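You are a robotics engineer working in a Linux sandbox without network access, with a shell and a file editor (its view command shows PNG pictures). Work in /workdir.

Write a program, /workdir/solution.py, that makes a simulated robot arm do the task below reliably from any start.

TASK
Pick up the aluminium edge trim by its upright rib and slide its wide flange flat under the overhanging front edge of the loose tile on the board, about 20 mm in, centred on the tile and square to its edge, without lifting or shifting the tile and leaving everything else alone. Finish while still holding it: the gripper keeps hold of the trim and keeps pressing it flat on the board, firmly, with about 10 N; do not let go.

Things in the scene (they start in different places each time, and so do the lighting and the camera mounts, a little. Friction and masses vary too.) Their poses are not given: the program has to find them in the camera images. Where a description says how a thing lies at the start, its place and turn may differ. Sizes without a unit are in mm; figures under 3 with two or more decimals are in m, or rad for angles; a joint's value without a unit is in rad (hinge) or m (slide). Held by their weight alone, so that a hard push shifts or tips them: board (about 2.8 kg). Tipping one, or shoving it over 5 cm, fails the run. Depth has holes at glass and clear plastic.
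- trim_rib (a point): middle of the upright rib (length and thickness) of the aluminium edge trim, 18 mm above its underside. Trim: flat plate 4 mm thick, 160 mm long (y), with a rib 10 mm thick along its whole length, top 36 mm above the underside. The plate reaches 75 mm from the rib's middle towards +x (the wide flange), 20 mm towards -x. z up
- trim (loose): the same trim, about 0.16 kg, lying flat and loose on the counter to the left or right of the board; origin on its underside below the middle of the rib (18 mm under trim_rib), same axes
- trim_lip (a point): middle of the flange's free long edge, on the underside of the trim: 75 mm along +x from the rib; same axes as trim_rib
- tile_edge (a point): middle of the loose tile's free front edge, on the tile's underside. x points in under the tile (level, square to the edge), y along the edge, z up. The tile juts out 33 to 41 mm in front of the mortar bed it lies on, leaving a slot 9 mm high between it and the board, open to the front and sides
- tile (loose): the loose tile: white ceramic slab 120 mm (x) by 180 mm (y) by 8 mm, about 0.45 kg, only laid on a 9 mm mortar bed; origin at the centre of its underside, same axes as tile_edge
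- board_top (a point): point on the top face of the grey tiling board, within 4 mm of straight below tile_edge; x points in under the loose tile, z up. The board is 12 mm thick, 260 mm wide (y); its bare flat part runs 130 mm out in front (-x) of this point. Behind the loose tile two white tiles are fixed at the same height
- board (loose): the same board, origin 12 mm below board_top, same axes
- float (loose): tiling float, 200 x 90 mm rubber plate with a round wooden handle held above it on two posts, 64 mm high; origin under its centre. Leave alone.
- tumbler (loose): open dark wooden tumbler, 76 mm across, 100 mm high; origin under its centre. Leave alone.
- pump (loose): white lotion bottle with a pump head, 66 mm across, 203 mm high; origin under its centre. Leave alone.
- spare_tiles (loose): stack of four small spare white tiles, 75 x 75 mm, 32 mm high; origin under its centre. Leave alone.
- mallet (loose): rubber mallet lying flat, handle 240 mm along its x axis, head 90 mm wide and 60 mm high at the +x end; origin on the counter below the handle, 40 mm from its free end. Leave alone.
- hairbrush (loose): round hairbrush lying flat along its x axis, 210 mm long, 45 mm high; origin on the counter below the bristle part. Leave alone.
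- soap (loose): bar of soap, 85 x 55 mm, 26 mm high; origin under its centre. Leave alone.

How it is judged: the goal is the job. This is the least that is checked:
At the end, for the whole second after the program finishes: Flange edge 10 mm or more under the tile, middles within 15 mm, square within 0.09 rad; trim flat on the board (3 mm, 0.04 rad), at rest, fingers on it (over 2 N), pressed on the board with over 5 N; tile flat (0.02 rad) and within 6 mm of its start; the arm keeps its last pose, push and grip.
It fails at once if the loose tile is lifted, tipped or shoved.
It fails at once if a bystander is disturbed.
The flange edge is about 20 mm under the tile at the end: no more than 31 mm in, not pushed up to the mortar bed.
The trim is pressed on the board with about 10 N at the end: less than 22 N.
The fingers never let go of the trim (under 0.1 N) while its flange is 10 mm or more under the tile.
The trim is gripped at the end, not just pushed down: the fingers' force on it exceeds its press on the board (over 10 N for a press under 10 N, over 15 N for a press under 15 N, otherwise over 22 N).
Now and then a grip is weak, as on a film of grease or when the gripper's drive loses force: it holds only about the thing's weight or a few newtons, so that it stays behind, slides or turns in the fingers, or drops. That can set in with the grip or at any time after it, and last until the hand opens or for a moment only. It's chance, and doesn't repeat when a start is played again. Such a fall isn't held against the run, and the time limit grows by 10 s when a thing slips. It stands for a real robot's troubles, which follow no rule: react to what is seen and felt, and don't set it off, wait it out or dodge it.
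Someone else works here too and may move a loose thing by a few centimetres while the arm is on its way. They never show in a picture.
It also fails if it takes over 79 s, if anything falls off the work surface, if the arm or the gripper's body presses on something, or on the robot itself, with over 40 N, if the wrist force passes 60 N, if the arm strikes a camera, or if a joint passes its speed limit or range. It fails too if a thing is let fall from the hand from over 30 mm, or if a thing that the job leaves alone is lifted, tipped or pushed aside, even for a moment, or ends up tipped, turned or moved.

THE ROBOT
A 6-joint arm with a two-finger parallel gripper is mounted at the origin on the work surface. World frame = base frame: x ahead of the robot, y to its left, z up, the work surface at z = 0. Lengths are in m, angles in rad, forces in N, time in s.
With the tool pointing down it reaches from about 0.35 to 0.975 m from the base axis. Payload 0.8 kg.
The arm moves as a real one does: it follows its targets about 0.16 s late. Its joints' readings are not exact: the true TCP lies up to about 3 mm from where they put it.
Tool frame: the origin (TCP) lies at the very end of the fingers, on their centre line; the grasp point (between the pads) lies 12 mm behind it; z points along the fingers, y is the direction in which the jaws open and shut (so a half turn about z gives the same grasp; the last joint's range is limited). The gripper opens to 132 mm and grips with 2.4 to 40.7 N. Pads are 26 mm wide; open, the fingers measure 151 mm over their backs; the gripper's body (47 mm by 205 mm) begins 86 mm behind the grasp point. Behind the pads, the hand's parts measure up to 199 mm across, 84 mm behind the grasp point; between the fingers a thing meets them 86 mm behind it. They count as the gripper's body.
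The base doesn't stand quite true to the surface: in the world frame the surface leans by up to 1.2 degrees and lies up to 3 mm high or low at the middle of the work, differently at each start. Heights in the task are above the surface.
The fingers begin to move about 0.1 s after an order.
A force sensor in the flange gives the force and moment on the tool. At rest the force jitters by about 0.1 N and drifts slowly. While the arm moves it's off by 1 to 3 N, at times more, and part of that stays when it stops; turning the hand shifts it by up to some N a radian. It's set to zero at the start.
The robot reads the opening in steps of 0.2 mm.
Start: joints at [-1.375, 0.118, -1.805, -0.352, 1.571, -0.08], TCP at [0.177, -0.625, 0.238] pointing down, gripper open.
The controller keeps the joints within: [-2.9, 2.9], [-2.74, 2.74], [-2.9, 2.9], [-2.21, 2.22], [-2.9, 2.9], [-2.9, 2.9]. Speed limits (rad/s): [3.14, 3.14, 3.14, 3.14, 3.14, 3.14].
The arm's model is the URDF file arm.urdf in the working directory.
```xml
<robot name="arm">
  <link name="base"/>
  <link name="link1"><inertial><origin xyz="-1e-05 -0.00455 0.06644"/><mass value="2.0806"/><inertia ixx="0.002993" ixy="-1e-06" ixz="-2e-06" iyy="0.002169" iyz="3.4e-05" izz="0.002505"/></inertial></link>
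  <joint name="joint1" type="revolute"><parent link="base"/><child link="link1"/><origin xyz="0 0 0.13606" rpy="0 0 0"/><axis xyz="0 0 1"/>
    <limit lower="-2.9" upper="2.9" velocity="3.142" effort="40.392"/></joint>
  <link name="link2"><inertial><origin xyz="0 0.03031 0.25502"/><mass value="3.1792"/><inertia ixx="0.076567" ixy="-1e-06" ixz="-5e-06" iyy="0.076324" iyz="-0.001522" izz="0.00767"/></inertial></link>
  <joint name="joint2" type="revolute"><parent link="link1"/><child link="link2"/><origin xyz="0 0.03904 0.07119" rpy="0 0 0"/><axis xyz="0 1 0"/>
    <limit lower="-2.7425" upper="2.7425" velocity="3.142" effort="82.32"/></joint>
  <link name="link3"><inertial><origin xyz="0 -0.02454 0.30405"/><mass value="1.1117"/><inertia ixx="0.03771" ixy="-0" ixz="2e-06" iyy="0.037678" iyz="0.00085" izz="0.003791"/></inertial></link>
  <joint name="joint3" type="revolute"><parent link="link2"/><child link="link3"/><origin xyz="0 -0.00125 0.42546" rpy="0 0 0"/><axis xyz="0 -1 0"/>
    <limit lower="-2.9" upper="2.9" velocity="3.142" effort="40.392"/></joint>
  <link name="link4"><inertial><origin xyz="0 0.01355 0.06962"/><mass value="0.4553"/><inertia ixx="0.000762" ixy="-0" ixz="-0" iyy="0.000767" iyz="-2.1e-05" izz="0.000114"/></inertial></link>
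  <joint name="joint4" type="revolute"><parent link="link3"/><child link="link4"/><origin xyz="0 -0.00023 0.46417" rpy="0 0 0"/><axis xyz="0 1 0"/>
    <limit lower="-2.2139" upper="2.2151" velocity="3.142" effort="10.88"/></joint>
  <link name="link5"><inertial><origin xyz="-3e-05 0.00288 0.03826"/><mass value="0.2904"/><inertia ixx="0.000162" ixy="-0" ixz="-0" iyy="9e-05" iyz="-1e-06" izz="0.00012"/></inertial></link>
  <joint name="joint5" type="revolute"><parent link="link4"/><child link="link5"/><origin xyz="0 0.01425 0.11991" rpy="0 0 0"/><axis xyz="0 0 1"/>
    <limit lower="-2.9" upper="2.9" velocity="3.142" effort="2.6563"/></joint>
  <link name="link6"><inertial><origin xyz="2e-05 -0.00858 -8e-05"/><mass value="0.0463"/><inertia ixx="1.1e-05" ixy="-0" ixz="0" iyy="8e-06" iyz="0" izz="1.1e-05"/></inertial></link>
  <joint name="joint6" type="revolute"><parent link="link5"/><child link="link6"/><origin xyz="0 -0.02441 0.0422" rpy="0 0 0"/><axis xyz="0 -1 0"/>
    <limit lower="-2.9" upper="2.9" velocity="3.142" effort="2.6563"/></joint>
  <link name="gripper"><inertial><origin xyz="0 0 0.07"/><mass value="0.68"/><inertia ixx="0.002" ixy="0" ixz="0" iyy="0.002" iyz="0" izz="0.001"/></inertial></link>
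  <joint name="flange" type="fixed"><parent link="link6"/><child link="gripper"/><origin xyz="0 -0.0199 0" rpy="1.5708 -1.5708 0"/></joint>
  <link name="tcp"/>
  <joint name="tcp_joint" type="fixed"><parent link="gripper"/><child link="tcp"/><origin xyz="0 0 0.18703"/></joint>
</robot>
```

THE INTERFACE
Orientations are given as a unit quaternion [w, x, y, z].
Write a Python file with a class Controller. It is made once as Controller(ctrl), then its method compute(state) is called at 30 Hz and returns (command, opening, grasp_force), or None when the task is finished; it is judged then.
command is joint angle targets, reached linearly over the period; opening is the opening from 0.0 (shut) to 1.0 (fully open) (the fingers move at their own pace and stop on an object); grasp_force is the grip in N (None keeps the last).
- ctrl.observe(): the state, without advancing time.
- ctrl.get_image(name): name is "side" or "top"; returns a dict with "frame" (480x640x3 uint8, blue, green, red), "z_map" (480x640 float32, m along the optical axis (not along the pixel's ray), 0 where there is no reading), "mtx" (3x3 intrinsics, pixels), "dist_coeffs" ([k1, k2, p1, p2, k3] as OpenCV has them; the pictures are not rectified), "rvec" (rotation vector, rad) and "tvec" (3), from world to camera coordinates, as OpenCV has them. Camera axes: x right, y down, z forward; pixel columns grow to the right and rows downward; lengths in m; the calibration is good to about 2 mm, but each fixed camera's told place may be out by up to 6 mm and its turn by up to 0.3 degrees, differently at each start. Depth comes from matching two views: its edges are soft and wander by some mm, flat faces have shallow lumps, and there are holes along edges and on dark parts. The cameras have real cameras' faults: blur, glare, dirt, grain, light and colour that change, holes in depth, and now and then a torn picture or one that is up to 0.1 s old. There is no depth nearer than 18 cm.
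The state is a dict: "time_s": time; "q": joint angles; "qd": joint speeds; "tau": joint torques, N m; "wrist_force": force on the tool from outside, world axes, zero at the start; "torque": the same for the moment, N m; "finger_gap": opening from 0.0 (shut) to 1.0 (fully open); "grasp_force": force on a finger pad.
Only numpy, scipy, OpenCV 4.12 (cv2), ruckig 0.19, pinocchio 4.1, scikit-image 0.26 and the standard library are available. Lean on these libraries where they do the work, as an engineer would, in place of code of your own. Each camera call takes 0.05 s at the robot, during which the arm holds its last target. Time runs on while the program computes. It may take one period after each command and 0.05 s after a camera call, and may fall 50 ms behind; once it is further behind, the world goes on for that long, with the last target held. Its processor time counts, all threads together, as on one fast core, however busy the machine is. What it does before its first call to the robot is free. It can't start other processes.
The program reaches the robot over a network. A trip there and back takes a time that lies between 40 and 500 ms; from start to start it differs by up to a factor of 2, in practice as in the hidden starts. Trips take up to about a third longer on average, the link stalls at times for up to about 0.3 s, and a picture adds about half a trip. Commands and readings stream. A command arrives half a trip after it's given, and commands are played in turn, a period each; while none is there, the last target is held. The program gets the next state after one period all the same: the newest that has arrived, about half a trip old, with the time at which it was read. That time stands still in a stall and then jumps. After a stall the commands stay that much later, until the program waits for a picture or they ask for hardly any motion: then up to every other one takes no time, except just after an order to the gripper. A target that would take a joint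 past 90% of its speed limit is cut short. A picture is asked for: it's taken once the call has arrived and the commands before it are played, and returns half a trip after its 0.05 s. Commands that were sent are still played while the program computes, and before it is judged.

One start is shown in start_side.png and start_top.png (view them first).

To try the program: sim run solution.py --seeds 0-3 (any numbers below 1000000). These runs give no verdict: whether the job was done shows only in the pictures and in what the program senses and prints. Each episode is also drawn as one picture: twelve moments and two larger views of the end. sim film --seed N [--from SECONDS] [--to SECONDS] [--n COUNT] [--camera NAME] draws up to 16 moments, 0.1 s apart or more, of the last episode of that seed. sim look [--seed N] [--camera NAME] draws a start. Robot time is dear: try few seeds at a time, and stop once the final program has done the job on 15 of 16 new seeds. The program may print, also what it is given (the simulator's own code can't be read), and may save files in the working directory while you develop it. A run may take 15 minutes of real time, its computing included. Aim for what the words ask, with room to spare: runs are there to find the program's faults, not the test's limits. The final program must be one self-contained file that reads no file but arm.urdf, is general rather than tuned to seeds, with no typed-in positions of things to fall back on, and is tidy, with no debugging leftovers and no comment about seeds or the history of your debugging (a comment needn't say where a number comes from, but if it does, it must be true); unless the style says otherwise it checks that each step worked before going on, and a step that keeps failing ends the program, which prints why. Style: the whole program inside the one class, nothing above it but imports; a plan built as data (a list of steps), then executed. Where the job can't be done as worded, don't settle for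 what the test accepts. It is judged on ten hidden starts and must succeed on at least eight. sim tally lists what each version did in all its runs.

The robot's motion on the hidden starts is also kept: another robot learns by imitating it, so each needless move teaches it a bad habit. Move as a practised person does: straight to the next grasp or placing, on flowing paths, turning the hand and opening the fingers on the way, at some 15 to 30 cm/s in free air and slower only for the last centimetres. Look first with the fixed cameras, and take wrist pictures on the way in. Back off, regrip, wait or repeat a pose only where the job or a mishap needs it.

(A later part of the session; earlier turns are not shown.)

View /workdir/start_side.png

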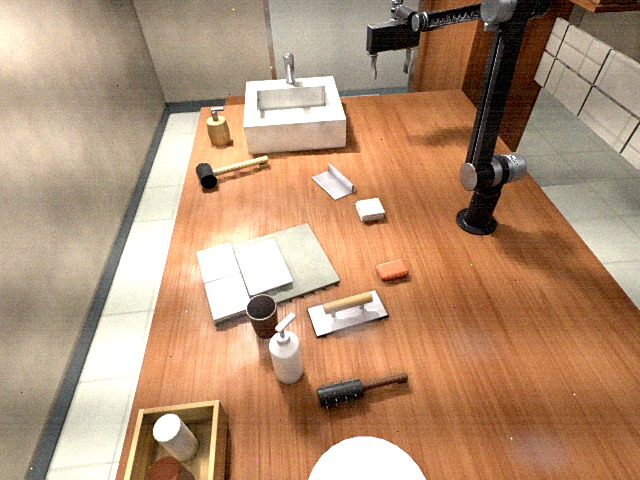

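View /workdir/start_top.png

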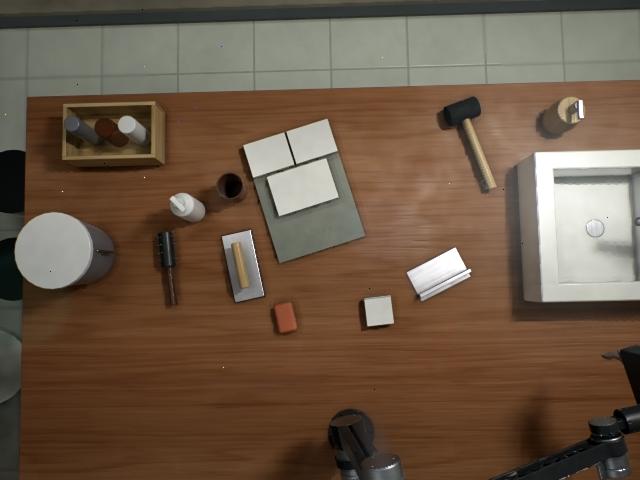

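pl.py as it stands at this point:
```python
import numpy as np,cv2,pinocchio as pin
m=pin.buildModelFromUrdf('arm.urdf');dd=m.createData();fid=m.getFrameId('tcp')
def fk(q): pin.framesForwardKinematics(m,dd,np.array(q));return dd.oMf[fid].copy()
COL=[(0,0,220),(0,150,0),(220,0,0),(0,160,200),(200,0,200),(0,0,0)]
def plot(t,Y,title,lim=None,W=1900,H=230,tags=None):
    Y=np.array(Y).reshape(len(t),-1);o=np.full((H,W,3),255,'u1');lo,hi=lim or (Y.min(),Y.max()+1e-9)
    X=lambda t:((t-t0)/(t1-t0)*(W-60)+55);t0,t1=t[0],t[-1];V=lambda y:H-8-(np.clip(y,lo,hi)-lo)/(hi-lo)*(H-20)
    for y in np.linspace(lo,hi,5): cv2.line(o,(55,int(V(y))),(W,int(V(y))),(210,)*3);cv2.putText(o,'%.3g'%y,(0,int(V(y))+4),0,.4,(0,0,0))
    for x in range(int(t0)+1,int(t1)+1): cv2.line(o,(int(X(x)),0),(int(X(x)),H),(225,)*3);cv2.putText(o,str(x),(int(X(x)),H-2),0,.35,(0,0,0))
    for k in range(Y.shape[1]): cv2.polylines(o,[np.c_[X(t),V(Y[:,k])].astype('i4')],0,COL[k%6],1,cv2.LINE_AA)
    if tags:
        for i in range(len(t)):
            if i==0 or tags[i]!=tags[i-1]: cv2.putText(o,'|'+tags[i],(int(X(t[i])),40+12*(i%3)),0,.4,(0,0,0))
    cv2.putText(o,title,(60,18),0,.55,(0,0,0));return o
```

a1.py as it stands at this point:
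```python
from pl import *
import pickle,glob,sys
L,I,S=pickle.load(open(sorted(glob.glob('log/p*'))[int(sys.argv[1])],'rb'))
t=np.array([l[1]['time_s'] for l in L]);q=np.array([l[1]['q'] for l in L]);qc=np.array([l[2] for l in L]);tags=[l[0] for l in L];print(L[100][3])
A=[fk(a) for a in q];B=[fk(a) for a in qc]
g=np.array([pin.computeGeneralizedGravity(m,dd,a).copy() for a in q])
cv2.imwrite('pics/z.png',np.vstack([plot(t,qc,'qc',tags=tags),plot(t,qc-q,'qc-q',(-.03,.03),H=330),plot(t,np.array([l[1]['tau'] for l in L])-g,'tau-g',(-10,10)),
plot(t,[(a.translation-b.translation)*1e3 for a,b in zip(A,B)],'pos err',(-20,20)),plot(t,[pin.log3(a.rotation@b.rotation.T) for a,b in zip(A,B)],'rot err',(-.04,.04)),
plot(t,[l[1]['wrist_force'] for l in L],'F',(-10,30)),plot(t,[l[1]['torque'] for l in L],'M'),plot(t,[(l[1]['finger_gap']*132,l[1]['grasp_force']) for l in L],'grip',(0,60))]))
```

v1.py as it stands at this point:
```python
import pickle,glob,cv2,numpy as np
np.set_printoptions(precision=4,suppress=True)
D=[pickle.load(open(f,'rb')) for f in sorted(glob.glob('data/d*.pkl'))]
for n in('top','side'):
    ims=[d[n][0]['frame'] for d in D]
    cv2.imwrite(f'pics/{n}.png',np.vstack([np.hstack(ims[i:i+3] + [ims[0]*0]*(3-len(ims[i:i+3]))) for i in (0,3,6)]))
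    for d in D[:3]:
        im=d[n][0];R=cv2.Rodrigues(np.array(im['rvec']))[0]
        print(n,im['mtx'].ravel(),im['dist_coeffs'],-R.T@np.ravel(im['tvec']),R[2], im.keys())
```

```bash
cd /workdir; cat > solution.py <<'E'
import itertools
from collections import Counter, deque

import cv2
import numpy as np
import pinocchio as pin
import ruckig
from scipy import fft
from scipy.interpolate import BSpline
from scipy.optimize import linprog
from scipy.spatial.transform import Rotation


class Controller:
    """Picks up the edge trim, slides its flange under the loose tile and holds it pressed down.

    A pose is (x, y, z, yaw, pitch, roll) in a frame that lies in the counter's surface. The
    poses of board and tile have their origin on the counter, below the tile's front edge. The
    hand's pose has its origin at the TCP, x along the jaws' travel and z up the fingers.

    A step is a generator that yields once per control period. It returns None if it worked,
    otherwise the reason why not.
    """

    DT = 1 / 30
    UP = np.array([0, 0, 1.0, 0, 0, 0])

    # The parts
    LIP, HEEL, TRIM_HALF, PLATE, RIB_HALF, RIB_TOP = 0.075, 0.020, 0.080, 0.004, 0.005, 0.036
    TRIM_CENTRE = 0.015  # centre of mass, ahead of the rib
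    TILE_DEPTH, TILE_HALF, TILE_TOP = 0.120, 0.090, 0.029
    BOARD_FRONT, BOARD_HALF, BOARD_TOP = 0.130, 0.130, 0.012

    # The job
    INSERTION, PRESS, GRIP = 0.020, 10.0, 38.0
    JAW_GAP = 0.056  # opening with which the fingers come down around the rib
    GRASP_HEIGHT = 0.011  # fingertips above the trim's underside
    HOVER = 0.048  # height above the grasp from which the last look is taken
    STAND_OFF = 0.018  # lip to tile edge when the trim is set down
    MARGIN = 0.020  # wanted distance from other things
    TRIES = 4

    # The arm
    STROKE, MIN_REACH, WRIST_RANGE = 0.132, 0.36, 2.6
    STIFFNESS = np.array([500, 1000, 500, 190, 20, 16.0])  # joint servos in contact, N m/rad
    TURN_RADIUS = 0.17  # path length that a turn of one radian counts as

    # The grid laid over the counter for finding things
    MAP_ORIGIN, MAP_SHAPE, CELL = np.array([0.10, -0.75]), (192, 300), 0.005
    YAWS = np.arange(36) * np.pi / 18
    HEIGHT_UNIT, GREY_UNIT = 0.008, 0.6  # differences that count as a misfit of one

    def __init__(self, ctrl):
        cv2.setNumThreads(1)
        self.ctrl = ctrl
        self.model = pin.buildModelFromUrdf("arm.urdf")
        self.data = self.model.createData()
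        self.tcp = self.model.getFrameId("tcp")
        self.cells = np.zeros((*self.MAP_SHAPE, 3))
        self.cells[..., :2] = np.dstack(np.indices(self.MAP_SHAPE)) * self.CELL + self.MAP_ORIGIN
        self.trim_pattern, self.board_pattern = self.make_patterns()

        self.state = self.q = self.target = None
        self.wrenches = deque(maxlen=5)
        self.opening, self.push = 1.0, 0.0
        self.jaw_sign = 1
        self.surface = self.cameras = self.obstacles = None
        self.board = self.tile = self.trim = None
        self.hold = None  # the hand's pose relative to the trim
        self.wrench_zero = self.contact_height = None

        insert = [self.slide_in, self.press, self.inspect]
        place = [self.aim, self.set_down, *insert]
        pick = [self.find_trim, self.grasp, self.carry, *place]
        self.plan = [self.survey, self.reach, *pick]
        regrip = [self.release, *pick]
        self.remedies = {
            self.survey: self.plan,
            self.reach: self.plan,
            self.find_trim: [self.stand_clear, *pick],
            self.grasp: regrip,
            self.carry: regrip,
            self.aim: place,
            self.set_down: regrip,
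            self.slide_in: [self.withdraw, *regrip],
            self.press: [self.withdraw, *regrip],
            self.inspect: [self.withdraw, *regrip],
            self.withdraw: [self.withdraw, *regrip],
            self.release: regrip,
        }
        self.program = self.execute()

    def compute(self, state):
        self.read(state)
        if self.q is None:
            self.q = np.array(state["q"])
        try:
            next(self.program)
        except StopIteration:
            return None
        return self.joint_command(), self.opening, self.GRIP

    def execute(self):
        """Run the plan; when a step fails, its remedy replaces the rest of the plan."""
        steps, failures = deque(self.plan), Counter()
        while steps:
            step = steps.popleft()
            problem = yield from step()
            if problem:
                failures[step] += 1
                if failures[step] >= self.TRIES:
                    print(f"Giving up, {step.__name__} keeps failing: {problem}")
                    return
                print(f"{self.state['time_s']:.1f} s, {step.__name__}: {problem}")
                steps = deque(self.remedies[step])

    # ------------------------------------------------------------------ steps

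    def survey(self):
        """Find the counter, board, tile, trim and obstacles."""
        yield
        pictures = {name: self.ctrl.get_image(name) for name in ("top", "side")}
        self.level_cameras(pictures)
        self.target = self.hand()
        views = [self.view(name, picture) for name, picture in pictures.items()]
        self.board = self.spot_board(views[0])
        if self.board is None:
            return "the board is not in sight"
        if not self.align_cameras(views):
            return "the cameras do not agree on the board's outline"
        self.refine_board(views, self.board)
        self.trim = self.locate_trim(views)
        if self.trim is None:
            return "the trim is not in sight"
        self.obstacles = np.empty((0, 3))
        self.map_obstacles(views)

    def reach(self):
        """Go to just above the rib, turning the hand and setting the fingers on the way."""
        self.opening = self.JAW_GAP / self.STROKE
        goal = self.choose_grasp() + self.HOVER * self.UP
        path = self.route(goal, goal[2] + 0.03, loaded=False)
        if path is None:
            return "there is no clear way to the trim"
        yield from self.follow(path)

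    def find_trim(self):
        """Look for the trim again, since it may have been moved or dropped."""
        yield
        views = self.look("top")
        trim = self.locate_trim(views, self.trim)
        if trim is None or self.separation(trim, self.trim) > 0.005:
            views += self.look("side")
            self.locate_board(views)
            trim = self.locate_trim(views, self.trim)
            if trim is None:
                return "the trim is not in sight, rib up"
            self.trim = trim
        self.map_obstacles(views)

    def grasp(self):
        """Come down around the rib and close on it."""
        goal = self.choose_grasp()
        offset = self.relative(goal, self.target)
        if abs(offset[0]) < 0.015 and abs(offset[1]) < 0.04 and abs(goal[3] - self.target[3]) < 0.3:
            path = self.curve([self.target, goal])
        else:
            path = self.route(goal, goal[2] + self.HOVER, loaded=False)
        if path is None:
            return "there is no clear way to the rib"
        yield from self.follow(path, acceleration=0.35)
        self.opening = 0.0
        yield from self.wait(2.0, until=lambda: self.gripping() or self.empty())
        if not self.gripping():
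            return "no firm grip on the rib"

    def carry(self):
        """Take the trim to just above the bare part of the board, facing the tile."""
        goal = self.goal(-self.STAND_OFF)
        if self.separation(goal, self.target) < 0.025:
            goal += 0.005 * self.UP
            path = self.curve([self.target, goal])
        else:
            goal += 0.024 * self.UP
            path = self.route(goal, goal[2] + 0.015, loaded=True)
        if path is None:
            return "there is no clear way to the board"
        yield from self.follow(path, stop=self.empty)
        yield from self.wait(0.2, until=self.empty)
        if self.empty():
            return "the trim slipped out of the fingers"

    def aim(self):
        """Measure trim and tile in the same pictures, so that the cameras' errors cancel."""
        yield
        views = self.look("top", "side")
        if not self.locate_board(views):
            return "the board is not in sight"
        self.measure_hold(views, self.trim_edges, 0.012)

    def set_down(self):
        """Lower the trim until the board is felt, and check that it lies flat."""
        if self.empty():
            return "the trim slipped out of the fingers"
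        goal = self.goal(-self.STAND_OFF)
        above = np.where(self.UP, self.target, goal)
        if self.separation(above, self.target) > 0.015:
            yield from self.follow(self.curve([self.target, above]))
        start, speed = self.target, 0.0
        for tick in itertools.count():
            if tick < 8:  # these readings date from before the arm set off
                self.wrench_zero = np.mean(self.wrenches, 0)
            if self.empty():
                return "the trim slipped out of the fingers"
            if self.load()[2] > 5.0:
                break
            if self.target[2] < goal[2] - 0.022:
                return "the board was not felt"
            speed = min(speed + 0.2 * self.DT, np.clip(3 * (self.target[2] - goal[2]), 0.005, 0.04))
            height = self.target[2] - speed * self.DT
            self.target = np.where(self.UP, height, start + self.ease(tick / 18) * (goal - start))
            yield
        self.contact_height = self.hand()[2]
        load = self.load()
        if not self.gripping():
            return "the grip has gone weak"
        if abs(self.contact_height - goal[2]) > 0.0045 or abs(load[3] / load[2]) > 0.065:
            return "the trim has shifted in the fingers"

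    def slide_in(self):
        """Slide the flange under the tile, resting lightly on the board."""
        def blocked():
            return -self.load()[0] > 4.0 + 0.8 * max(self.load()[2], 0)

        goal = np.where(self.UP, self.contact_height - 0.0005, self.goal(self.INSERTION))
        eased = np.where(self.UP, goal, 0.85 * self.target + 0.15 * goal)
        arrived = yield from self.follow(self.curve([self.target, eased, goal]), 0.03, 0.1,
                                         stop=lambda: blocked() or self.slipping())
        if not arrived:
            return "the grip has gone weak" if self.slipping() else "the flange met resistance"

    def press(self):
        """Build up the press, correcting it each time the late force reading has caught up."""
        yield from self.wait(0.4, until=self.slipping)
        for _ in range(6):
            change = np.clip(0.85 * (self.PRESS - self.load()[2]), -5, 7)
            for _ in range(10):
                self.push += change / 10
                yield
            yield from self.wait(0.75, until=self.slipping)
            if self.slipping():
                return "the grip has gone weak"
            if abs(self.load()[2] - self.PRESS) < 1.5:
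                return None
        return "the press does not settle"

    def inspect(self):
        """Check the result while holding it."""
        yield
        views = self.look("top", "side")
        self.measure_hold(views, self.inserted_trim_edges, 0.009)
        yield from self.wait(0.15)
        ahead, aside, _, skew = self.relative(self.tile, self.held_trim())[:4]
        depth, press = ahead + self.LIP, self.load()[2]
        result = (f"flange {1000 * depth:.1f} mm in, {1000 * aside:.1f} mm off centre, "
                  f"{skew:.3f} rad off square, pressed with {press:.1f} N")
        if self.slipping():
            return "the grip has gone weak"
        if (abs(depth - self.INSERTION) > 0.007 or abs(aside) > 0.010 or abs(skew) > 0.06
                or abs(press - self.PRESS) > 3.5):
            return result
        print(f"Done: {result}")

    def withdraw(self):
        """Draw the flange out from under the tile, so that the hand may open."""
        goal = np.where(self.UP, self.hand(), self.goal(-self.STAND_OFF))
        for self.push in np.linspace(self.push, 0, 8):
            yield
        yield from self.follow(self.curve([self.target, goal]), 0.04, 0.15)

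        def clear():
            return self.relative(self.tile, self.held_trim())[0] + self.LIP < -0.008

        yield from self.wait(1.0, until=clear)
        if not clear():
            return "the flange is still under the tile"

    def release(self):
        """Open the fingers for a fresh grip."""
        if not self.empty():
            self.trim = self.settle(self.held_trim())
        self.opening = self.JAW_GAP / self.STROKE

        def opened():
            return self.gap() > 0.6 * self.JAW_GAP

        yield from self.wait(2.0, until=opened)
        if not opened():
            return "the fingers do not open"

    def stand_clear(self):
        """Raise the hand to give the cameras a better view."""
        yield from self.follow(self.curve([self.target, self.target + 0.07 * self.UP]))

    # ------------------------------------------------------------------ poses

    @staticmethod
    def wrap(angle):
        return (angle + np.pi) % (2 * np.pi) - np.pi

    @staticmethod
    def ease(share):
        share = min(share, 1.0)
        return share * share * (3 - 2 * share)

    @staticmethod
    def axes(poses):
        return Rotation.from_euler("ZYX", poses[..., 3:]).as_matrix()

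    def place(self, poses, points):
        """Take points from the frame of one or many poses to the counter's."""
        return np.asarray(points) @ self.axes(poses).swapaxes(-1, -2) + poses[..., None, :3]

    def local(self, pose, points):
        return (points - pose[:3]) @ self.axes(pose)

    def relative(self, frame, pose):
        """A pose as seen from a level frame."""
        return np.r_[self.local(frame, pose[:3]), self.wrap(pose[3:] - frame[3:])]

    def compose(self, frame, pose):
        """The inverse of relative."""
        return frame + np.r_[self.axes(frame) @ pose[:3], pose[3:]]

    def separation(self, a, b):
        return np.linalg.norm(np.r_[a[:2] - b[:2], self.TRIM_HALF * self.wrap(a[3] - b[3])])

    def goal(self, depth):
        """The hand's pose with the trim on the board and its lip this far under the tile."""
        trim = self.compose(self.tile, np.array([depth - self.LIP, 0, self.BOARD_TOP, 0, 0, 0]))
        goal = self.compose(trim, self.hold)
        goal[3] = self.target[3] + self.wrap(goal[3] - self.target[3])
        return goal

    # ------------------------------------------------------------------ the arm and its senses

    def read(self, state):
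        self.state = state
        self.wrenches.append(np.r_[state["wrist_force"], state["torque"]])

    def tool_axes(self):
        """The tool frame's axes in the hand's frame."""
        return np.array([[0, self.jaw_sign, 0], [self.jaw_sign, 0, 0], [0, 0, -1.0]])

    def hand(self):
        """The hand's pose according to the joint readings."""
        pin.framesForwardKinematics(self.model, self.data, np.array(self.state["q"]))
        tool = self.surface.actInv(self.data.oMf[self.tcp])
        angles = Rotation.from_matrix(tool.rotation @ self.tool_axes().T).as_euler("ZYX")
        return np.r_[tool.translation, angles]

    def held_trim(self):
        trim = self.hand()
        trim[3:] -= self.hold[3:]
        trim[:3] -= self.axes(trim) @ self.hold[:3]
        return trim

    def joint_command(self):
        """Joint angles for the target pose, plus the servo deflections that produce the push."""
        if self.target is None:
            return self.q
        wanted = self.surface * pin.SE3(self.axes(self.target) @ self.tool_axes(), self.target[:3])
        for _ in range(3):
            jacobian = pin.computeFrameJacobian(self.model, self.data, self.q, self.tcp)
            pin.framesForwardKinematics(self.model, self.data, self.q)
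            error = pin.log(self.data.oMf[self.tcp].actInv(wanted)).vector
            self.q = self.q + np.linalg.solve(jacobian, error)
        force = wanted.rotation.T @ (-self.push * self.surface.rotation[:, 2])
        moment = np.cross([0, self.jaw_sign * self.TRIM_CENTRE, 0], force)
        return self.q + jacobian.T @ np.r_[force, moment] / self.STIFFNESS

    def load(self):
        """Force and moment on the held trim, in its own frame."""
        wrench = np.mean(self.wrenches, 0) - self.wrench_zero
        trim = self.held_trim()
        force, moment = wrench.reshape(2, 3) @ self.surface.rotation @ self.axes(trim)
        flange = self.surface.actInv(self.data.oMf[self.model.getFrameId("gripper")].translation)
        return np.r_[force, moment + np.cross(self.local(trim, flange), force)]

    def gap(self):
        return self.state["finger_gap"] * self.STROKE

    def empty(self):
        return self.gap() < self.RIB_HALF

    def gripping(self):
        return abs(self.gap() - 2 * self.RIB_HALF) < 0.004 and self.state["grasp_force"] > self.GRIP / 2

    def slipping(self):
        """Whether the grip has faded, or the fingers are sinking down the rib of the landed trim."""
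        return not self.gripping() or self.hand()[2] < self.contact_height - 0.003

    # ------------------------------------------------------------------ motion

    def wait(self, seconds, until=lambda: False):
        for _ in range(round(seconds / self.DT)):
            if until():
                return
            yield

    @staticmethod
    def curve(controls, count=400):
        """Poses along a smooth curve from the first control pose to the last."""
        degree = min(3, len(controls) - 1)
        knots = np.pad(np.linspace(0, 1, len(controls) - degree + 1), degree, "edge")
        return BSpline(knots, np.array(controls), degree)(np.linspace(0, 1, count))

    def arc_length(self, path):
        steps = np.diff(path, axis=0) * np.repeat([1, self.TURN_RADIUS], 3)
        return np.r_[0, np.cumsum(np.linalg.norm(steps, axis=1))]

    def follow(self, path, speed=0.28, acceleration=0.6, stop=lambda: False):
        """Run along a path, braking early if stop() says so. Returns whether it got to the end."""
        arc = self.arc_length(path)
        timer, now, then = ruckig.Ruckig(1, self.DT), ruckig.InputParameter(1), ruckig.OutputParameter(1)
        now.current_position, now.target_position = [0.0], [arc[-1]]
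        now.max_velocity, now.max_acceleration, now.max_jerk = [speed], [acceleration], [6 * acceleration]
        result, stopped = ruckig.Result.Working, False
        while result == ruckig.Result.Working:
            if stop():
                now.control_interface, stopped = ruckig.ControlInterface.Velocity, True
            result = timer.update(now, then)
            then.pass_to_input(now)
            self.target = np.array([np.interp(then.new_position[0], arc, column) for column in path.T])
            yield
        return not stopped

    def clearance(self, pose, points, loaded=False):
        """Distance from the hand, and the trim if held, to whatever stands up to each point."""
        fingers = (self.RIB_HALF if loaded else self.JAW_GAP / 2) + 0.012
        boxes = [(pose, 0, fingers, 0.014, 0), (pose, 0, 0.103, 0.024, 0.094)]
        if loaded:
            trim = pose - np.r_[0, 0, 0, self.hold[3:]]
            trim[:3] -= self.axes(trim) @ self.hold[:3]
            boxes.append((trim, (self.LIP - self.HEEL) / 2, (self.LIP + self.HEEL) / 2, self.TRIM_HALF, 0))
        distances = []
        for frame, middle, half_x, half_y, bottom in boxes:
            x, y, z = self.local(frame, points).T
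            outside = np.maximum([np.abs(x - middle) - half_x, np.abs(y) - half_y, bottom - z], 0)
            distances.append(np.linalg.norm(outside, axis=0))
        return np.min(distances, 0)

    def choose_grasp(self):
        """The hand's pose on the rib: central and upright, unless a tall neighbour is in the way."""
        near = self.obstacles[np.linalg.norm(self.obstacles[:, :2] - self.trim[:2], axis=1) < 0.25]
        near = near[near[:, 2] > 0.05]

        def cost(hold):
            room = self.clearance(self.compose(self.trim, hold), near).min(initial=self.MARGIN)
            return (hold[1] / 0.04) ** 2 + (hold[5] / 0.4) ** 2 - 400 * room

        self.hold = min((np.array([0, shift, self.GRASP_HEIGHT + 0.01 * abs(lean), 0, 0, lean])
                         for shift in np.linspace(-0.04, 0.04, 9) for lean in np.linspace(-0.4, 0.4, 9)), key=cost)
        goal = self.compose(self.trim, self.hold)

        # A half turn gives the same grasp: take the least turn that keeps the last joint in range.
        def last_joint(place, turn):
            swing = np.arctan2(place[1], place[0]) - np.arctan2(self.target[1], self.target[0])
            return abs(self.q[5] + swing - turn)

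        onward = self.wrap(self.tile[3] - goal[3])
        turns = self.wrap(goal[3] - self.target[3]) + np.pi * np.arange(-2, 3)
        turn = min(turns, key=lambda t: (max(last_joint(goal, t), last_joint(self.tile, t + onward),
                                             self.WRIST_RANGE), abs(t)))
        if np.cos(self.target[3] + turn - goal[3]) < 0:
            self.jaw_sign *= -1
            self.target = self.target * [1, 1, 1, 1, -1, -1] + [0, 0, 0, np.pi, 0, 0]
        goal[3] = self.target[3] + turn
        return goal

    def route(self, goal, height, loaded):
        """The shortest of a family of arcs to the goal that keeps clear of everything, or None."""
        start = self.target
        shares = np.array([0, 0, 0.25, 0.5, 0.75, 1, 1])
        timings = (shares, [0, 0, 0, 0.3, 0.7, 1, 1], [0, 0, 0.3, 0.7, 1, 1, 1])
        sideways = np.cross([0, 0, 1], goal[:3] - start[:3])
        arcs = []
        for rise, bow, timing in itertools.product(
                (0, 0.015, 0.035, 0.06, 0.1, 0.15, 0.2), (0, 0.07, -0.07, 0.15, -0.15, 0.25, -0.25), timings):
            controls = start + np.outer(shares, goal - start)
            controls[:, :3] += np.outer(4 * shares * (1 - shares), bow * sideways)
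            controls[:, 3:] = start[3:] + np.outer(timing, goal[3:] - start[3:])
            controls[1:-1, 2] = height + rise + (1 - shares[1:-1]) * max(start[2] - height - rise, 0)
            arcs.append((controls, self.curve(controls, 40)))
        arcs.sort(key=lambda arc: self.arc_length(arc[1])[-1])

        rim = [np.linspace(a, b, 25) for a, b in self.board_edges(np.array([0, 0, 1]))]
        points = np.vstack([self.obstacles, self.place(self.board, np.vstack(rim))])

        def room(pose):
            near = (np.abs(points[:, :2] - pose[:2]).max(1) < 0.18) & (points[:, 2] > pose[2] - 0.05)
            return self.clearance(pose, points[near], loaded).min(initial=self.MARGIN)

        # Close to either end, no more room is asked for than there is at that end.
        ends = [(end, room(end)) for end in (start, goal)]
        least_reach = min(self.MIN_REACH, np.hypot(*start[:2]), np.hypot(*goal[:2])) - 0.005

        def passable(pose, slack):
            wanted = min(space + 0.15 * np.linalg.norm(pose[:3] - end[:3]) for end, space in ends)
            return room(pose) >= min(wanted, self.MARGIN) - slack

        for slack, (controls, poses) in itertools.product((0.003, 0.010), arcs):
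            if np.hypot(*poses[:, :2].T).min() > least_reach and all(passable(p, slack) for p in poses):
                return self.curve(controls)
        return None

    # ------------------------------------------------------------------ cameras

    def level_cameras(self, pictures):
        """Fit the counter's plane in each picture and express both cameras relative to it."""
        def lean(plane):
            return Rotation.from_rotvec([plane[1], -plane[0], 0]).as_matrix()

        middle = np.array([0.55, 0.0])  # of the arm's working area
        self.cameras, planes = {}, []
        for name, picture in pictures.items():
            mtx, dist = np.asarray(picture["mtx"], float), np.ravel(picture["dist_coeffs"]).astype(float)
            rot = cv2.Rodrigues(np.asarray(picture["rvec"], float))[0].T
            eye = -rot @ np.ravel(picture["tvec"])
            shape = picture["z_map"].shape
            pixels = np.dstack(np.indices(shape, np.float32)[::-1])
            rays = cv2.undistortPoints(pixels.reshape(-1, 1, 2), mtx, dist).reshape(pixels.shape)
            rays = np.dstack([rays, np.ones(shape, np.float32)])
            points = (rays * picture["z_map"][..., None])[::3, ::3].reshape(-1, 3) @ rot.T + eye
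            points = points[(np.abs(points - [*middle, 0]) < [0.55, 0.7, 0.03]).all(1)]
            terms = np.c_[points[:, :2] - middle, np.ones(len(points))]
            keep = np.ones(len(points), bool)
            for limit in (0.012, 0.008, 0.006, 0.006, 0.006):
                plane = np.linalg.lstsq(terms[keep], points[keep, 2], rcond=None)[0]
                keep = np.abs(points[:, 2] - terms @ plane) < limit
            planes.append(plane)
            self.cameras[name] = dict(mtx=mtx, dist=dist, rot=rot, eye=eye, rays=rays)
        mean = np.mean(planes, 0)
        level = np.clip(0.4 * mean[2], -0.002, 0.002)  # the cameras' heights are less sure than the counter's
        self.surface = pin.SE3(lean(mean), np.array([0, 0, level - mean[:2] @ middle]))
        for camera, plane in zip(self.cameras.values(), planes):
            height = lean(plane)[:, 2] @ (camera["eye"] - [*middle, plane[2]])
            camera["rot"] = lean(plane).T @ camera["rot"]
            camera["eye"] = np.r_[self.surface.actInv(camera["eye"])[:2], height]

    def align_cameras(self, views):
        """Move both cameras so that they see the board at the mean of their two estimates."""
        fits = [self.fit([view], self.board_edges, self.board, 0.021, 0.12) for view in views]
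        (first, first_support), (second, second_support) = fits
        if min(first_support, second_support) < 0.45 or abs(first[3] - second[3]) > 0.03:
            return False
        self.board = (first + second) / 2
        for view, camera, (seen, _) in zip(views, self.cameras.values(), fits):
            turn = self.axes(self.board - seen)
            shift = self.board[:3] - turn @ seen[:3]
            camera.update(rot=turn @ camera["rot"], eye=turn @ camera["eye"] + shift)
            view.update(camera, points=cv2.transform(view["points"], np.c_[turn, shift]))
        return True

    def look(self, *names):
        views = [self.view(name, self.ctrl.get_image(name)) for name in names]
        self.wrenches.clear()
        self.read(self.ctrl.observe())
        return views

    def view(self, name, picture):
        camera = self.cameras[name]
        depth = cv2.medianBlur(picture["z_map"], 3)
        points = cv2.transform(camera["rays"] * depth[..., None], np.c_[camera["rot"], camera["eye"]])
        colour = cv2.GaussianBlur(picture["frame"].astype(np.float32), (0, 0), 0.7)
        return dict(camera, depth=depth, points=points, colour=colour)

    @staticmethod
    def project(view, points):
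        """Pixels of a 2-D array of points; cv2.projectPoints is too slow for so many."""
        to_camera = np.c_[view["rot"].T, -view["eye"] @ view["rot"]]
        x, y, z = cv2.split(cv2.transform(points.astype(np.float32), to_camera))
        x, y = x / z, y / z
        k1, k2, p1, p2, k3 = view["dist"].tolist()
        (fx, _, cx), (_, fy, cy) = view["mtx"][:2].tolist()
        r = x * x + y * y
        gain = 1 + r * (k1 + r * (k2 + r * k3)) + 2 * (p1 * y + p2 * x)
        return cv2.merge([fx * (gain * x + p2 * r) + cx, fy * (gain * y + p1 * r) + cy])

    @staticmethod
    def sample(image, pixels):
        return cv2.remap(image, pixels, None, cv2.INTER_LINEAR, borderMode=cv2.BORDER_REPLICATE)

    def map_obstacles(self, views):
        """Update the points that stand above the counter, leaving out the robot and the trim."""
        hand = self.hand()
        joints = [self.surface.actInv(joint.translation) for joint in self.data.oMi]
        for view in views:
            depth, points = view["depth"], view["points"]
            if len(self.obstacles):
                nearest = self.sample(cv2.erode(depth, np.ones((7, 7))), self.project(view, self.obstacles[None]))
                seen_through = nearest[0] > (self.obstacles - view["eye"]) @ view["rot"][:, 2] + 0.015
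                self.obstacles = self.obstacles[~seen_through]
            raised = (depth > 0) & (cv2.inRange(points, (0.1, -0.9, 0.021), (1.05, 0.9, 1.0)) > 0)
            found = points[raised]
            on_robot = self.clearance(hand, found) < 0.015
            for a, b in zip(joints, joints[1:]):
                share = np.clip((found - a) @ (b - a) / ((b - a) @ (b - a)), 0, 1)
                on_robot |= np.linalg.norm(found - a - np.outer(share, b - a), axis=1) < 0.085
            robot = np.zeros(depth.shape, np.uint8)
            robot[raised] = on_robot
            solid = cv2.morphologyEx(depth, cv2.MORPH_GRADIENT, np.ones((3, 3))) < 0.03
            found = np.vstack([self.obstacles, points[raised & solid & (cv2.dilate(robot, np.ones((13, 13))) == 0)]])
            x, y, z = self.local(self.trim, found).T
            found = found[(x < -self.HEEL) | (x > self.LIP) | (np.abs(y) > self.TRIM_HALF + 0.015) | (z > 0.05)]
            voxels = np.rint(found / 0.007) @ [1e6, 1e3, 1]
            self.obstacles = found[np.unique(voxels, return_index=True)[1]]

    # ------------------------------------------------------------------ finding things roughly

    def cover(self, points, x0, x1, half):
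        """The share of the cell at each point that lies in a rectangle."""
        x, y = points[..., 0], points[..., 1]
        inside = np.minimum(np.minimum(x - x0, x1 - x), half - np.abs(y))
        return np.clip(inside / self.CELL + 0.5, 0, 1).astype(np.float32)

    def board_relief(self, points):
        """Height of the board and its tiles at points given in the board's frame."""
        back = self.TILE_DEPTH + 0.09
        tiles = (self.cover(points, 0, self.TILE_DEPTH, self.TILE_HALF)
                 + self.cover(points, self.TILE_DEPTH, back, self.BOARD_HALF))
        board = self.cover(points, -self.BOARD_FRONT, back, self.BOARD_HALF)
        return self.BOARD_TOP * board + (self.TILE_TOP - self.BOARD_TOP) * tiles

    def make_patterns(self):
        """Spectra of how the trim and the board look from above, at every yaw."""
        def spectra(weight, *layers):
            weight = weight / weight.sum()
            kernels = [term for p in layers for term in (weight, -2 * weight * p, weight * p * p)]
            return np.conj(fft.rfft2(fft.ifftshift(np.float32(kernels), axes=(1, 2))))

        trim, board = [], []
        middle = self.cells[self.MAP_SHAPE[0] // 2, self.MAP_SHAPE[1] // 2]
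        for yaw in self.YAWS:
            cells = self.local(np.r_[middle, yaw, 0, 0], self.cells)
            plate = self.cover(cells, -self.HEEL, self.LIP, self.TRIM_HALF)
            rib = cv2.GaussianBlur(self.cover(cells, -self.RIB_HALF, self.RIB_HALF, self.TRIM_HALF), (0, 0), 1.2)
            weight = self.cover(cells, -self.HEEL - 0.012, self.LIP + 0.012, self.TRIM_HALF + 0.012) + 3 * rib
            relief = self.PLATE * plate + (self.RIB_TOP - self.PLATE) * rib
            trim.append(spectra(weight, relief / self.HEIGHT_UNIT, plate / self.GREY_UNIT))
            weight = self.cover(cells, -self.BOARD_FRONT - 0.015, self.TILE_DEPTH + 0.04, self.BOARD_HALF + 0.015)
            board.append(spectra(weight, self.board_relief(cells) / self.HEIGHT_UNIT))
        return np.array(trim), np.array(board)

    def height_map(self, view):
        """Height of the low things on the grid, and where it is known."""
        points = view["points"][(view["depth"] > 0) & (np.abs(view["points"][..., 2] - 0.025) < 0.045)]
        index = np.rint((points[:, :2] - self.MAP_ORIGIN) / self.CELL).astype(int)
        inside = ((index >= 0) & (index < self.MAP_SHAPE)).all(1)
        index = np.ravel_multi_index(index[inside].T, self.MAP_SHAPE)
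        sums = (np.bincount(index, values, np.prod(self.MAP_SHAPE)) for values in (points[inside, 2], None))
        total, count = (cv2.GaussianBlur(np.float32(s).reshape(self.MAP_SHAPE), (0, 0), 0.7) for s in sums)
        return total / np.maximum(count, 1e-3), count > 0.15

    def match(self, pattern, layers):
        """The pose at which a pattern best fits the layers (values, known, misfit allowed), or None."""
        terms = [known * term for values, known, allowed in layers for term in (values ** 2 - allowed, values, 1)]
        misfit = fft.irfft2(np.einsum("aijk,ijk->ajk", pattern, fft.rfft2(np.float32(terms))))
        turn, i, j = np.unravel_index(misfit.argmin(), misfit.shape)
        return np.r_[self.cells[i, j], self.YAWS[turn], 0, 0] if misfit.min() < -0.12 else None

    def spot_board(self, view):
        height, known = self.height_map(view)
        return self.match(self.board_pattern, [(height / self.HEIGHT_UNIT, known, 0.8)])

    def spot_trim(self, view):
        """Look for a thin ridge on a plate that is as grey as the board, unlike the wooden counter."""
        height, known = self.height_map(view)
        ground = cv2.GaussianBlur(self.board_relief(self.local(self.board, self.cells)), (0, 0), 1.0)
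        blue, _, red = cv2.split(self.sample(view["colour"], self.project(view, self.cells + [0, 0, self.PLATE])))
        warmth = (red - blue) / (red + blue + 10)
        on_board = ground > 0.001
        wood, board = np.median(warmth[known & ~on_board]), np.median(warmth[on_board])
        grey = np.clip(1.5 * (wood - warmth) / max(wood - board, 0.02) - 0.2, 0, 1)
        return self.match(self.trim_pattern, [((height - ground) / self.HEIGHT_UNIT, known, 0.7),
                                              (grey / self.GREY_UNIT, known & ~on_board, 0.4)])

    def settle(self, pose):
        """The trim's pose at rest here, on the counter, on the board or across its edge."""
        level = pose * [1, 1, 0, 1, 0, 0]
        feet = np.array(list(itertools.product(np.linspace(-self.HEEL, self.LIP, 11)[1:-1],
                                               np.linspace(-self.TRIM_HALF, self.TRIM_HALF, 17)[1:-1], [0])))
        ground = self.board_relief(self.local(self.board, self.place(level, feet)))
        z, slope_x, slope_y = linprog([1, self.TRIM_CENTRE, 0], -np.c_[np.ones(len(feet)), feet[:, :2]],
                                      -ground, bounds=(None, None)).x
        return level + [0, 0, z, 0, -np.arctan(slope_x), np.arctan(slope_y)]

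    # ------------------------------------------------------------------ measuring things exactly

    @staticmethod
    def slab_edges(eye, x0, x1, half, bottom, top):
        """A slab's outline (two sides, x0 end, x1 end): the lower edge of a face the eye can see."""
        sides = ((-half, bottom if eye[1] < -half else top), (half, bottom if eye[1] > half else top))
        ends = ((x0, bottom if eye[0] < x0 else top), (x1, bottom if eye[0] > x1 else top))
        return [((x0, y, z), (x1, y, z)) for y, z in sides] + [((x, -half, z), (x, half, z)) for x, z in ends]

    def board_edges(self, eye):
        return self.slab_edges(eye, -self.BOARD_FRONT, self.TILE_DEPTH, self.BOARD_HALF, 0, self.BOARD_TOP)[:3]

    def tile_edges(self, eye):
        return self.slab_edges(eye, 0, self.TILE_DEPTH, self.TILE_HALF, self.TILE_TOP, self.TILE_TOP)

    def trim_edges(self, eye, lip=LIP):
        rib = self.slab_edges(eye, -self.RIB_HALF, self.RIB_HALF, self.TRIM_HALF, self.RIB_TOP, self.RIB_TOP)
        plate = self.slab_edges(eye, -self.HEEL, lip, self.TRIM_HALF, 0.001, self.PLATE)
        if eye[0] / eye[2] > 0.35:  # the rib hides the heel
            del plate[2]
        return rib + plate

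    def inserted_trim_edges(self, eye):
        return self.trim_edges(eye, self.LIP - self.INSERTION - 0.008)[:-1]

    def edge_probe(self, view, outline, pose):
        """The pieces of an outline that nothing hides, as five points each, and their image normals."""
        pieces = []
        for a, b in np.array(outline(self.local(pose, view["eye"]))):
            count = 5 * max(1, round(np.linalg.norm(b - a) / 0.022))
            pieces.append(a + np.outer(np.arange(count) + 0.5, b - a) / count)
        points = np.vstack(pieces)
        pixels = self.project(view, self.place(pose, points).reshape(-1, 5, 3))
        high = np.uint8((view["points"][..., 2] > pose[2] + 0.055) | (view["depth"] == 0))
        hidden = cv2.dilate(cv2.erode(high, np.ones((3, 3))), np.ones((7, 7)))
        visible = ~self.sample(hidden, pixels).any(1)
        along = (pixels[:, -1] - pixels[:, 0])[visible]
        normals = along[:, ::-1] * np.float32([1, -1]) / np.linalg.norm(along, axis=1, keepdims=True)
        return points[np.repeat(visible, 5)], np.repeat(normals, 5, 0)

    def edge_contrast(self, view, points, normals, poses, width):
        """The jump in colour across each piece of outline, for each pose."""
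        pixels = self.project(view, self.place(poses, points))
        jump = self.sample(view["colour"], pixels + width * normals)
        jump -= self.sample(view["colour"], pixels - width * normals)
        jump = cv2.resize(jump, (len(points) // 5, len(poses)), interpolation=cv2.INTER_AREA)
        light_and_hue = np.array([[1 / 3, 1 / 3, 1 / 3], [-1, 0, 1], [-0.5, 1, -0.5]])
        return np.linalg.norm(cv2.transform(jump, light_and_hue), axis=2)

    def fit(self, views, outline, guess, reach, turn, rise=0.0):
        """Move an outline onto the pictures' edges. Returns its pose and their support, 0 to 1."""
        probes = [(view, *self.edge_probe(view, outline, guess)) for view in views]
        probes = [probe for probe in probes if len(probe[1]) >= 40]
        if not probes:
            return guess, 0.0
        pose, limits = guess, np.array([reach, reach, rise, turn, 0, 0])
        for step, width in ((0.003, 1.3), (0.0012, 0.8), (0.0005, 0.8)):
            pitches = step * np.array([1, 1, 1, 10, 1, 1])
            counts = np.rint(limits / pitches).astype(int)
            poses = pose + (np.indices(2 * counts + 1).reshape(6, -1).T - counts) * pitches
            contrast = np.hstack([self.edge_contrast(*probe, poses, width) for probe in probes])
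            best = np.log1p(contrast / 8).sum(1).argmax()
            pose, limits = poses[best], np.minimum(limits, 0.7 * pitches)
        return pose, np.mean(contrast[best] / (contrast[best] + 12))

    def refine_board(self, views, guess):
        """Measure board and tile. A tile that is washed out by glare is taken to lie true to the board."""
        board, support = self.fit(views, self.board_edges, guess, 0.003, 0.03)
        tile, tile_support = self.fit(views, self.tile_edges, board, 0.006, 0.06)
        self.board, self.tile = board, tile if tile_support > 0.35 else board

    def locate_board(self, views):
        guess = self.spot_board(views[0])
        if guess is None:
            return False
        guess, support = self.fit(views[:1], self.board_edges, guess, 0.015, 0.12)
        if support < 0.45:
            return False
        self.refine_board(views, guess)
        return True

    def locate_trim(self, views, expected=None):
        """The pose of the trim where it lies, or None."""
        fits = []
        spot = self.spot_trim(views[0])
        if spot is not None:
            guesses = [self.settle(spot)]
            if guesses[0][2] > 0.002:  # on the grey board it is less plain which side the flange is on
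                guesses.append(self.settle(spot + [0, 0, 0, np.pi, 0, 0]))
            fits += [self.fit(views, self.trim_edges, guess, 0.015, 0.15) for guess in guesses]
        if expected is not None:
            fits.append(self.fit(views, self.trim_edges, expected, 0.009, 0.06))
        pose, support = max(fits, key=lambda fit: fit[1], default=(None, 0))
        return self.settle(pose) if support > 0.42 else None

    def measure_hold(self, views, outline, reach):
        """Update where the trim sits relative to the hand, if its edges can be made out."""
        seen, support = self.fit(views, outline, self.held_trim(), reach, 0.012, rise=0.003)
        if support > 0.35:
            self.hold[[0, 1, 3]] = self.relative(seen, self.hand())[[0, 1, 3]]
E
cat > devtail.py <<'E'

import pickle as _p, time as _t, functools as _f
np.set_printoptions(precision=4,suppress=True,linewidth=200)
_B=Controller
class Controller(_B):
    FAULT=None
    def __init__(s,ctrl):
        s.L=[];s.I=[];s.tag='';s.notes=[];s.t0=0;s.fs=0;s.n=0
        class C:
            def observe(_): return ctrl.observe()
            def get_image(_,n):
                p=ctrl.get_image(n);s.I.append((s.tag,n,p,ctrl.observe()));return p
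        for n in 'survey reach find_trim grasp carry aim set_down slide_in press inspect withdraw release stand_clear'.split():
            def mk(n,f):
                def g():
                    s.tag=n;s.n=0;r=yield from f()
                    if n=='set_down' and s.contact_height: s.note('  contact',round(1e3*(s.contact_height-s.goal(0)[2]),1),s.load())
                    if n in('press','inspect'): s.note('  rel',s.relative(s.tile,s.held_trim()),s.load(),s.push)
                    if n in('aim','inspect','grasp'): s.note('  hold',s.hold)
                    s.note(n,round(s.state['time_s'],2),r);return r
                g.__name__=n;return g
            setattr(s,n,mk(n,getattr(s,n)))
        _B.__init__(s,C())
    def note(s,*a): s.notes.append(' '.join(map(str,a)))
    def fit(s,views,ol,g,*a,**k):
        r=_B.fit(s,views,ol,g,*a,**k);s.note('    fit',len(views),ol.__name__,r[0],(r[0]-g)[:4],round(float(r[1]),2))
        s.F=getattr(s,'F',[])+[(len(s.I),len(views),ol.__name__,r)];return r
    def compute(s,st):
        s.n+=1
        r=_B.compute(s,st)
        if r is None:
            k='%d'%(_t.time_ns()//10**6%10**8);print('log',k)
            _p.dump(dict(L=s.L,I=s.I,F=s.F,notes=s.notes,S=s.surface.homogeneous,cams={n:{a:b for a,b in c.items() if a!='rays'} for n,c in s.cameras.items()},obs=s.obstacles),open('log/r%s.pkl'%k,'wb'));return None
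        s.L.append((s.tag,st,r[0].copy(),s.target,s.push))
        if s.FAULT: r=s.FAULT(r)
        return r
E
cat > show.py <<'E'
from pl import *
import pickle,sys
from solution import Controller as C
c=C.__new__(C);rows=[]
for k in sys.argv[2:]:
  D=pickle.load(open(f'log/r{k}.pkl','rb'));L=D['L'];print('==',k)
  if 'n' in sys.argv[1]: print('\n'.join(D['notes']))
  if 's' in sys.argv[1]: print('\n'.join(n for n in D['notes'] if n.startswith('  ') and ('fit' not in n or 'trim' in n)))
  if 'p' in sys.argv[1]:
    t=np.array([l[1]['time_s'] for l in L]);tags=[l[0] for l in L];A=[fk(l[1]['q']) for l in L];B=[fk(l[2]) for l in L];P=np.array([b.translation for b in B])
    cv2.imwrite('pics/p.png',np.vstack([plot(t,P,'pos',tags=tags),plot(t,np.c_[P[:,2],np.r_[0,np.linalg.norm(np.diff(P,axis=0),axis=1)*30]],'z,speed'),plot(t,[l[1]['qd'] for l in L],'qd'),
    plot(t,[(a.translation-b.translation)*1e3 for a,b in zip(A,B)],'pos err',(-12,12)),plot(t,[pin.log3(a.rotation@b.rotation.T) for a,b in zip(A,B)],'rot err',(-.04,.04)),
    plot(t,[l[1]['wrist_force'] for l in L],'F',(-10,20)),plot(t,[(l[1]['finger_gap']*132,l[1]['grasp_force']) for l in L],'grip',(0,60))]))
  row=[]
  for i,(tag,n,p,st) in enumerate(D['I']):
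    F=[f for f in D['F'] if f[0]-f[1]<=i<f[0] and f[2]!='board_edges'];T=[f for f in F if 'trim' in f[2]]
    if not T: continue
    T=[f for f in T if f[0]==T[-1][0]];b=max(T,key=lambda f:f[3][1]);v=D['cams'][n];r=40;z=3.4
    ce=c.project(v,c.place(b[3][0],[[.035,0,0]])[None])[0,0].astype(int)
    o=cv2.resize(cv2.getRectSubPix(p['frame'],(2*r+1,2*r+1),tuple(map(float,ce))),(275,275),interpolation=2)
    for f in [b]+[f for f in F if 'tile' in f[2]]:
      for e in getattr(c,f[2])(c.local(f[3][0],v['eye'])):
        for q in c.project(v,c.place(f[3][0],np.linspace(*e,9))[None])[0]: cv2.circle(o,tuple(np.rint((q-ce+r+.5)*z-.5).astype(int).tolist()),1,(0,0,255),-1)
    cv2.putText(o,f'{k} {tag} {b[3][1]:.2f}',(2,12),0,.45,(255,0,0));row.append(o)
  row+=[row[0]*0]*(-len(row)%7);rows+=[np.hstack(row[i:i+7]) for i in range(0,len(row),7)]
cv2.imwrite('pics/z.png',np.vstack(rows))
E
cat > off.py <<'E'
# offline smoke test: perfect arm, recorded start pictures
import pickle,glob,time,numpy as np
from dev import Controller
for f in sorted(glob.glob('data/d*.pkl')):
    d=pickle.load(open(f,'rb'));st=dict(d['st'])
    class K:
        def observe(s): return st
        def get_image(s,n): return d[n][0]
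    c=Controller(K());slow=[];P=[]
    for i in range(900):
        t=time.process_time();r=c.compute(st);t=time.process_time()-t
        if t>.02: slow.append((c.tag,round(t,2)))
        if r is None or c.tag=='aim':break
        st=dict(st,q=r[0],time_s=i/30,finger_gap=max(r[1],.075),grasp_force=38.*(r[1]==0))
        if c.tag=='carry':P.append(c.target)
    print(f,slow,i/30,c.hold,len(c.obstacles),'carry z',np.max(P,0)[2],'q6',max(abs(l[2][5]) for l in c.L));
    if f.endswith('89.pkl') or 'd5' in f:print('\n'.join(c.notes))
E
cat solution.py devtail.py > dev.py; OMP_NUM_THREADS=1 python3 off.py
```

```text
data/d0_56019.pkl [('reach', 0.36), ('grasp', 0.09), ('carry', 0.04)] 5.933333333333334 [0.    0.    0.011 0.    0.    0.   ] 15666 carry z 0.062000000000000006 q6 1.4323547872206177
data/d1_49457.pkl [('reach', 0.32), ('grasp', 0.08), ('carry', 0.04)] 5.433333333333334 [0.    0.    0.011 0.    0.    0.   ] 14590 carry z 0.06200000000000001 q6 1.5446259437087906
data/d2_37041.pkl [('reach', 0.34), ('grasp', 0.08), ('carry', 0.13)] 6.733333333333333 [0.    0.    0.011 0.    0.    0.   ] 15484 carry z 0.07700000000000001 q6 1.1936961716239236
data/d3_8218.pkl [('reach', 0.39), ('grasp', 0.09), ('carry', 0.07)] 9.766666666666667 [0.    0.    0.011 0.    0.    0.   ] 15064 carry z 0.062000000000000006 q6 1.0235370422050598
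data/d4_32855.pkl [('reach', 0.46), ('grasp', 0.08), ('carry', 0.04)] 7.833333333333333 [0.    0.    0.011 0.    0.    0.   ] 14642 carry z 0.062000000000000006 q6 1.440704015382242
data/d5_69349.pkl [('reach', 0.58), ('grasp', 0.09), ('carry', 0.05)] 6.9 [0.    0.    0.011 0.    0.    0.   ] 15673 carry z 0.062000000000000006 q6 1.2717901030684184
    fit 1 board_edges [0.613  0.1365 0.     6.1507 0.     0.    ] [ 0.003  -0.0035  0.      0.042 ] 0.82
    fit 1 board_edges [0.6118 0.1327 0.     6.1617 0.     0.    ] [ 0.0018 -0.0073  0.      0.053 ] 0.84
    fit 2 board_edges [0.6124 0.1346 0.     6.1562 0.     0.    ] [0. 0. 0. 0.] 0.83
    fit 2 tile_edges [0.6082 0.1357 0.     6.1562 0.     0.    ] [-0.0042  0.0011  0.      0.    ] 0.63
    fit 2 trim_edges [ 0.5587 -0.2812  0.      4.1708  0.      0.    ] [ 0.0037 -0.0012  0.     -0.018 ] 0.75
survey 0.0 None
reach 2.97 None
    fit 1 trim_edges [ 0.558  -0.2805  0.      4.1708  0.      0.    ] [ 0.003  -0.0005  0.     -0.018 ] 0.82
    fit 1 trim_edges [ 0.5582 -0.2807  0.      4.1708  0.      0.    ] [-0.0005  0.0005  0.      0.    ] 0.82
find_trim 3.0 None
  hold [0.    0.    0.011 0.    0.    0.   ]
grasp 3.97 None
carry 6.87 None
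data/d6_10724.pkl [('reach', 0.35), ('grasp', 0.08), ('carry', 0.05)] 5.766666666666667 [0.    0.    0.011 0.    0.    0.   ] 15152 carry z 0.06200000000000001 q6 1.7012733519728522
data/d7_98789.pkl [('reach', 0.27), ('grasp', 0.08), ('carry', 0.05)] 8.466666666666667 [ 0.    -0.04   0.014  0.     0.     0.3  ] 15037 carry z 0.06500000000000002 q6 1.7011134769993124
    fit 1 board_edges [0.5882 0.062  0.     6.1207 0.     0.    ] [-0.0018 -0.003   0.      0.012 ] 0.85
    fit 1 board_edges [0.593  0.0553 0.     6.1257 0.     0.    ] [ 0.003  -0.0097  0.      0.017 ] 0.87
    fit 2 board_edges [0.5906 0.0587 0.     6.1232 0.     0.    ] [0. 0. 0. 0.] 0.86
    fit 2 tile_edges [0.5906 0.0605 0.     6.1182 0.     0.    ] [ 0.      0.0018  0.     -0.005 ] 0.74
    fit 2 trim_edges [0.5215 0.3648 0.     3.7132 0.     0.    ] [-0.0035  0.0048  0.      0.048 ] 0.68
survey 0.0 None
reach 4.53 None
    fit 1 trim_edges [0.5213 0.3618 0.     3.6832 0.     0.    ] [-0.0037  0.0018  0.      0.018 ] 0.81
    fit 1 trim_edges [0.521  0.3618 0.     3.6882 0.     0.    ] [-0.0005 -0.003   0.     -0.025 ] 0.81
find_trim 4.57 None
  hold [ 0.    -0.04   0.014  0.     0.     0.3  ]
grasp 5.53 None
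carry 8.43 None
```

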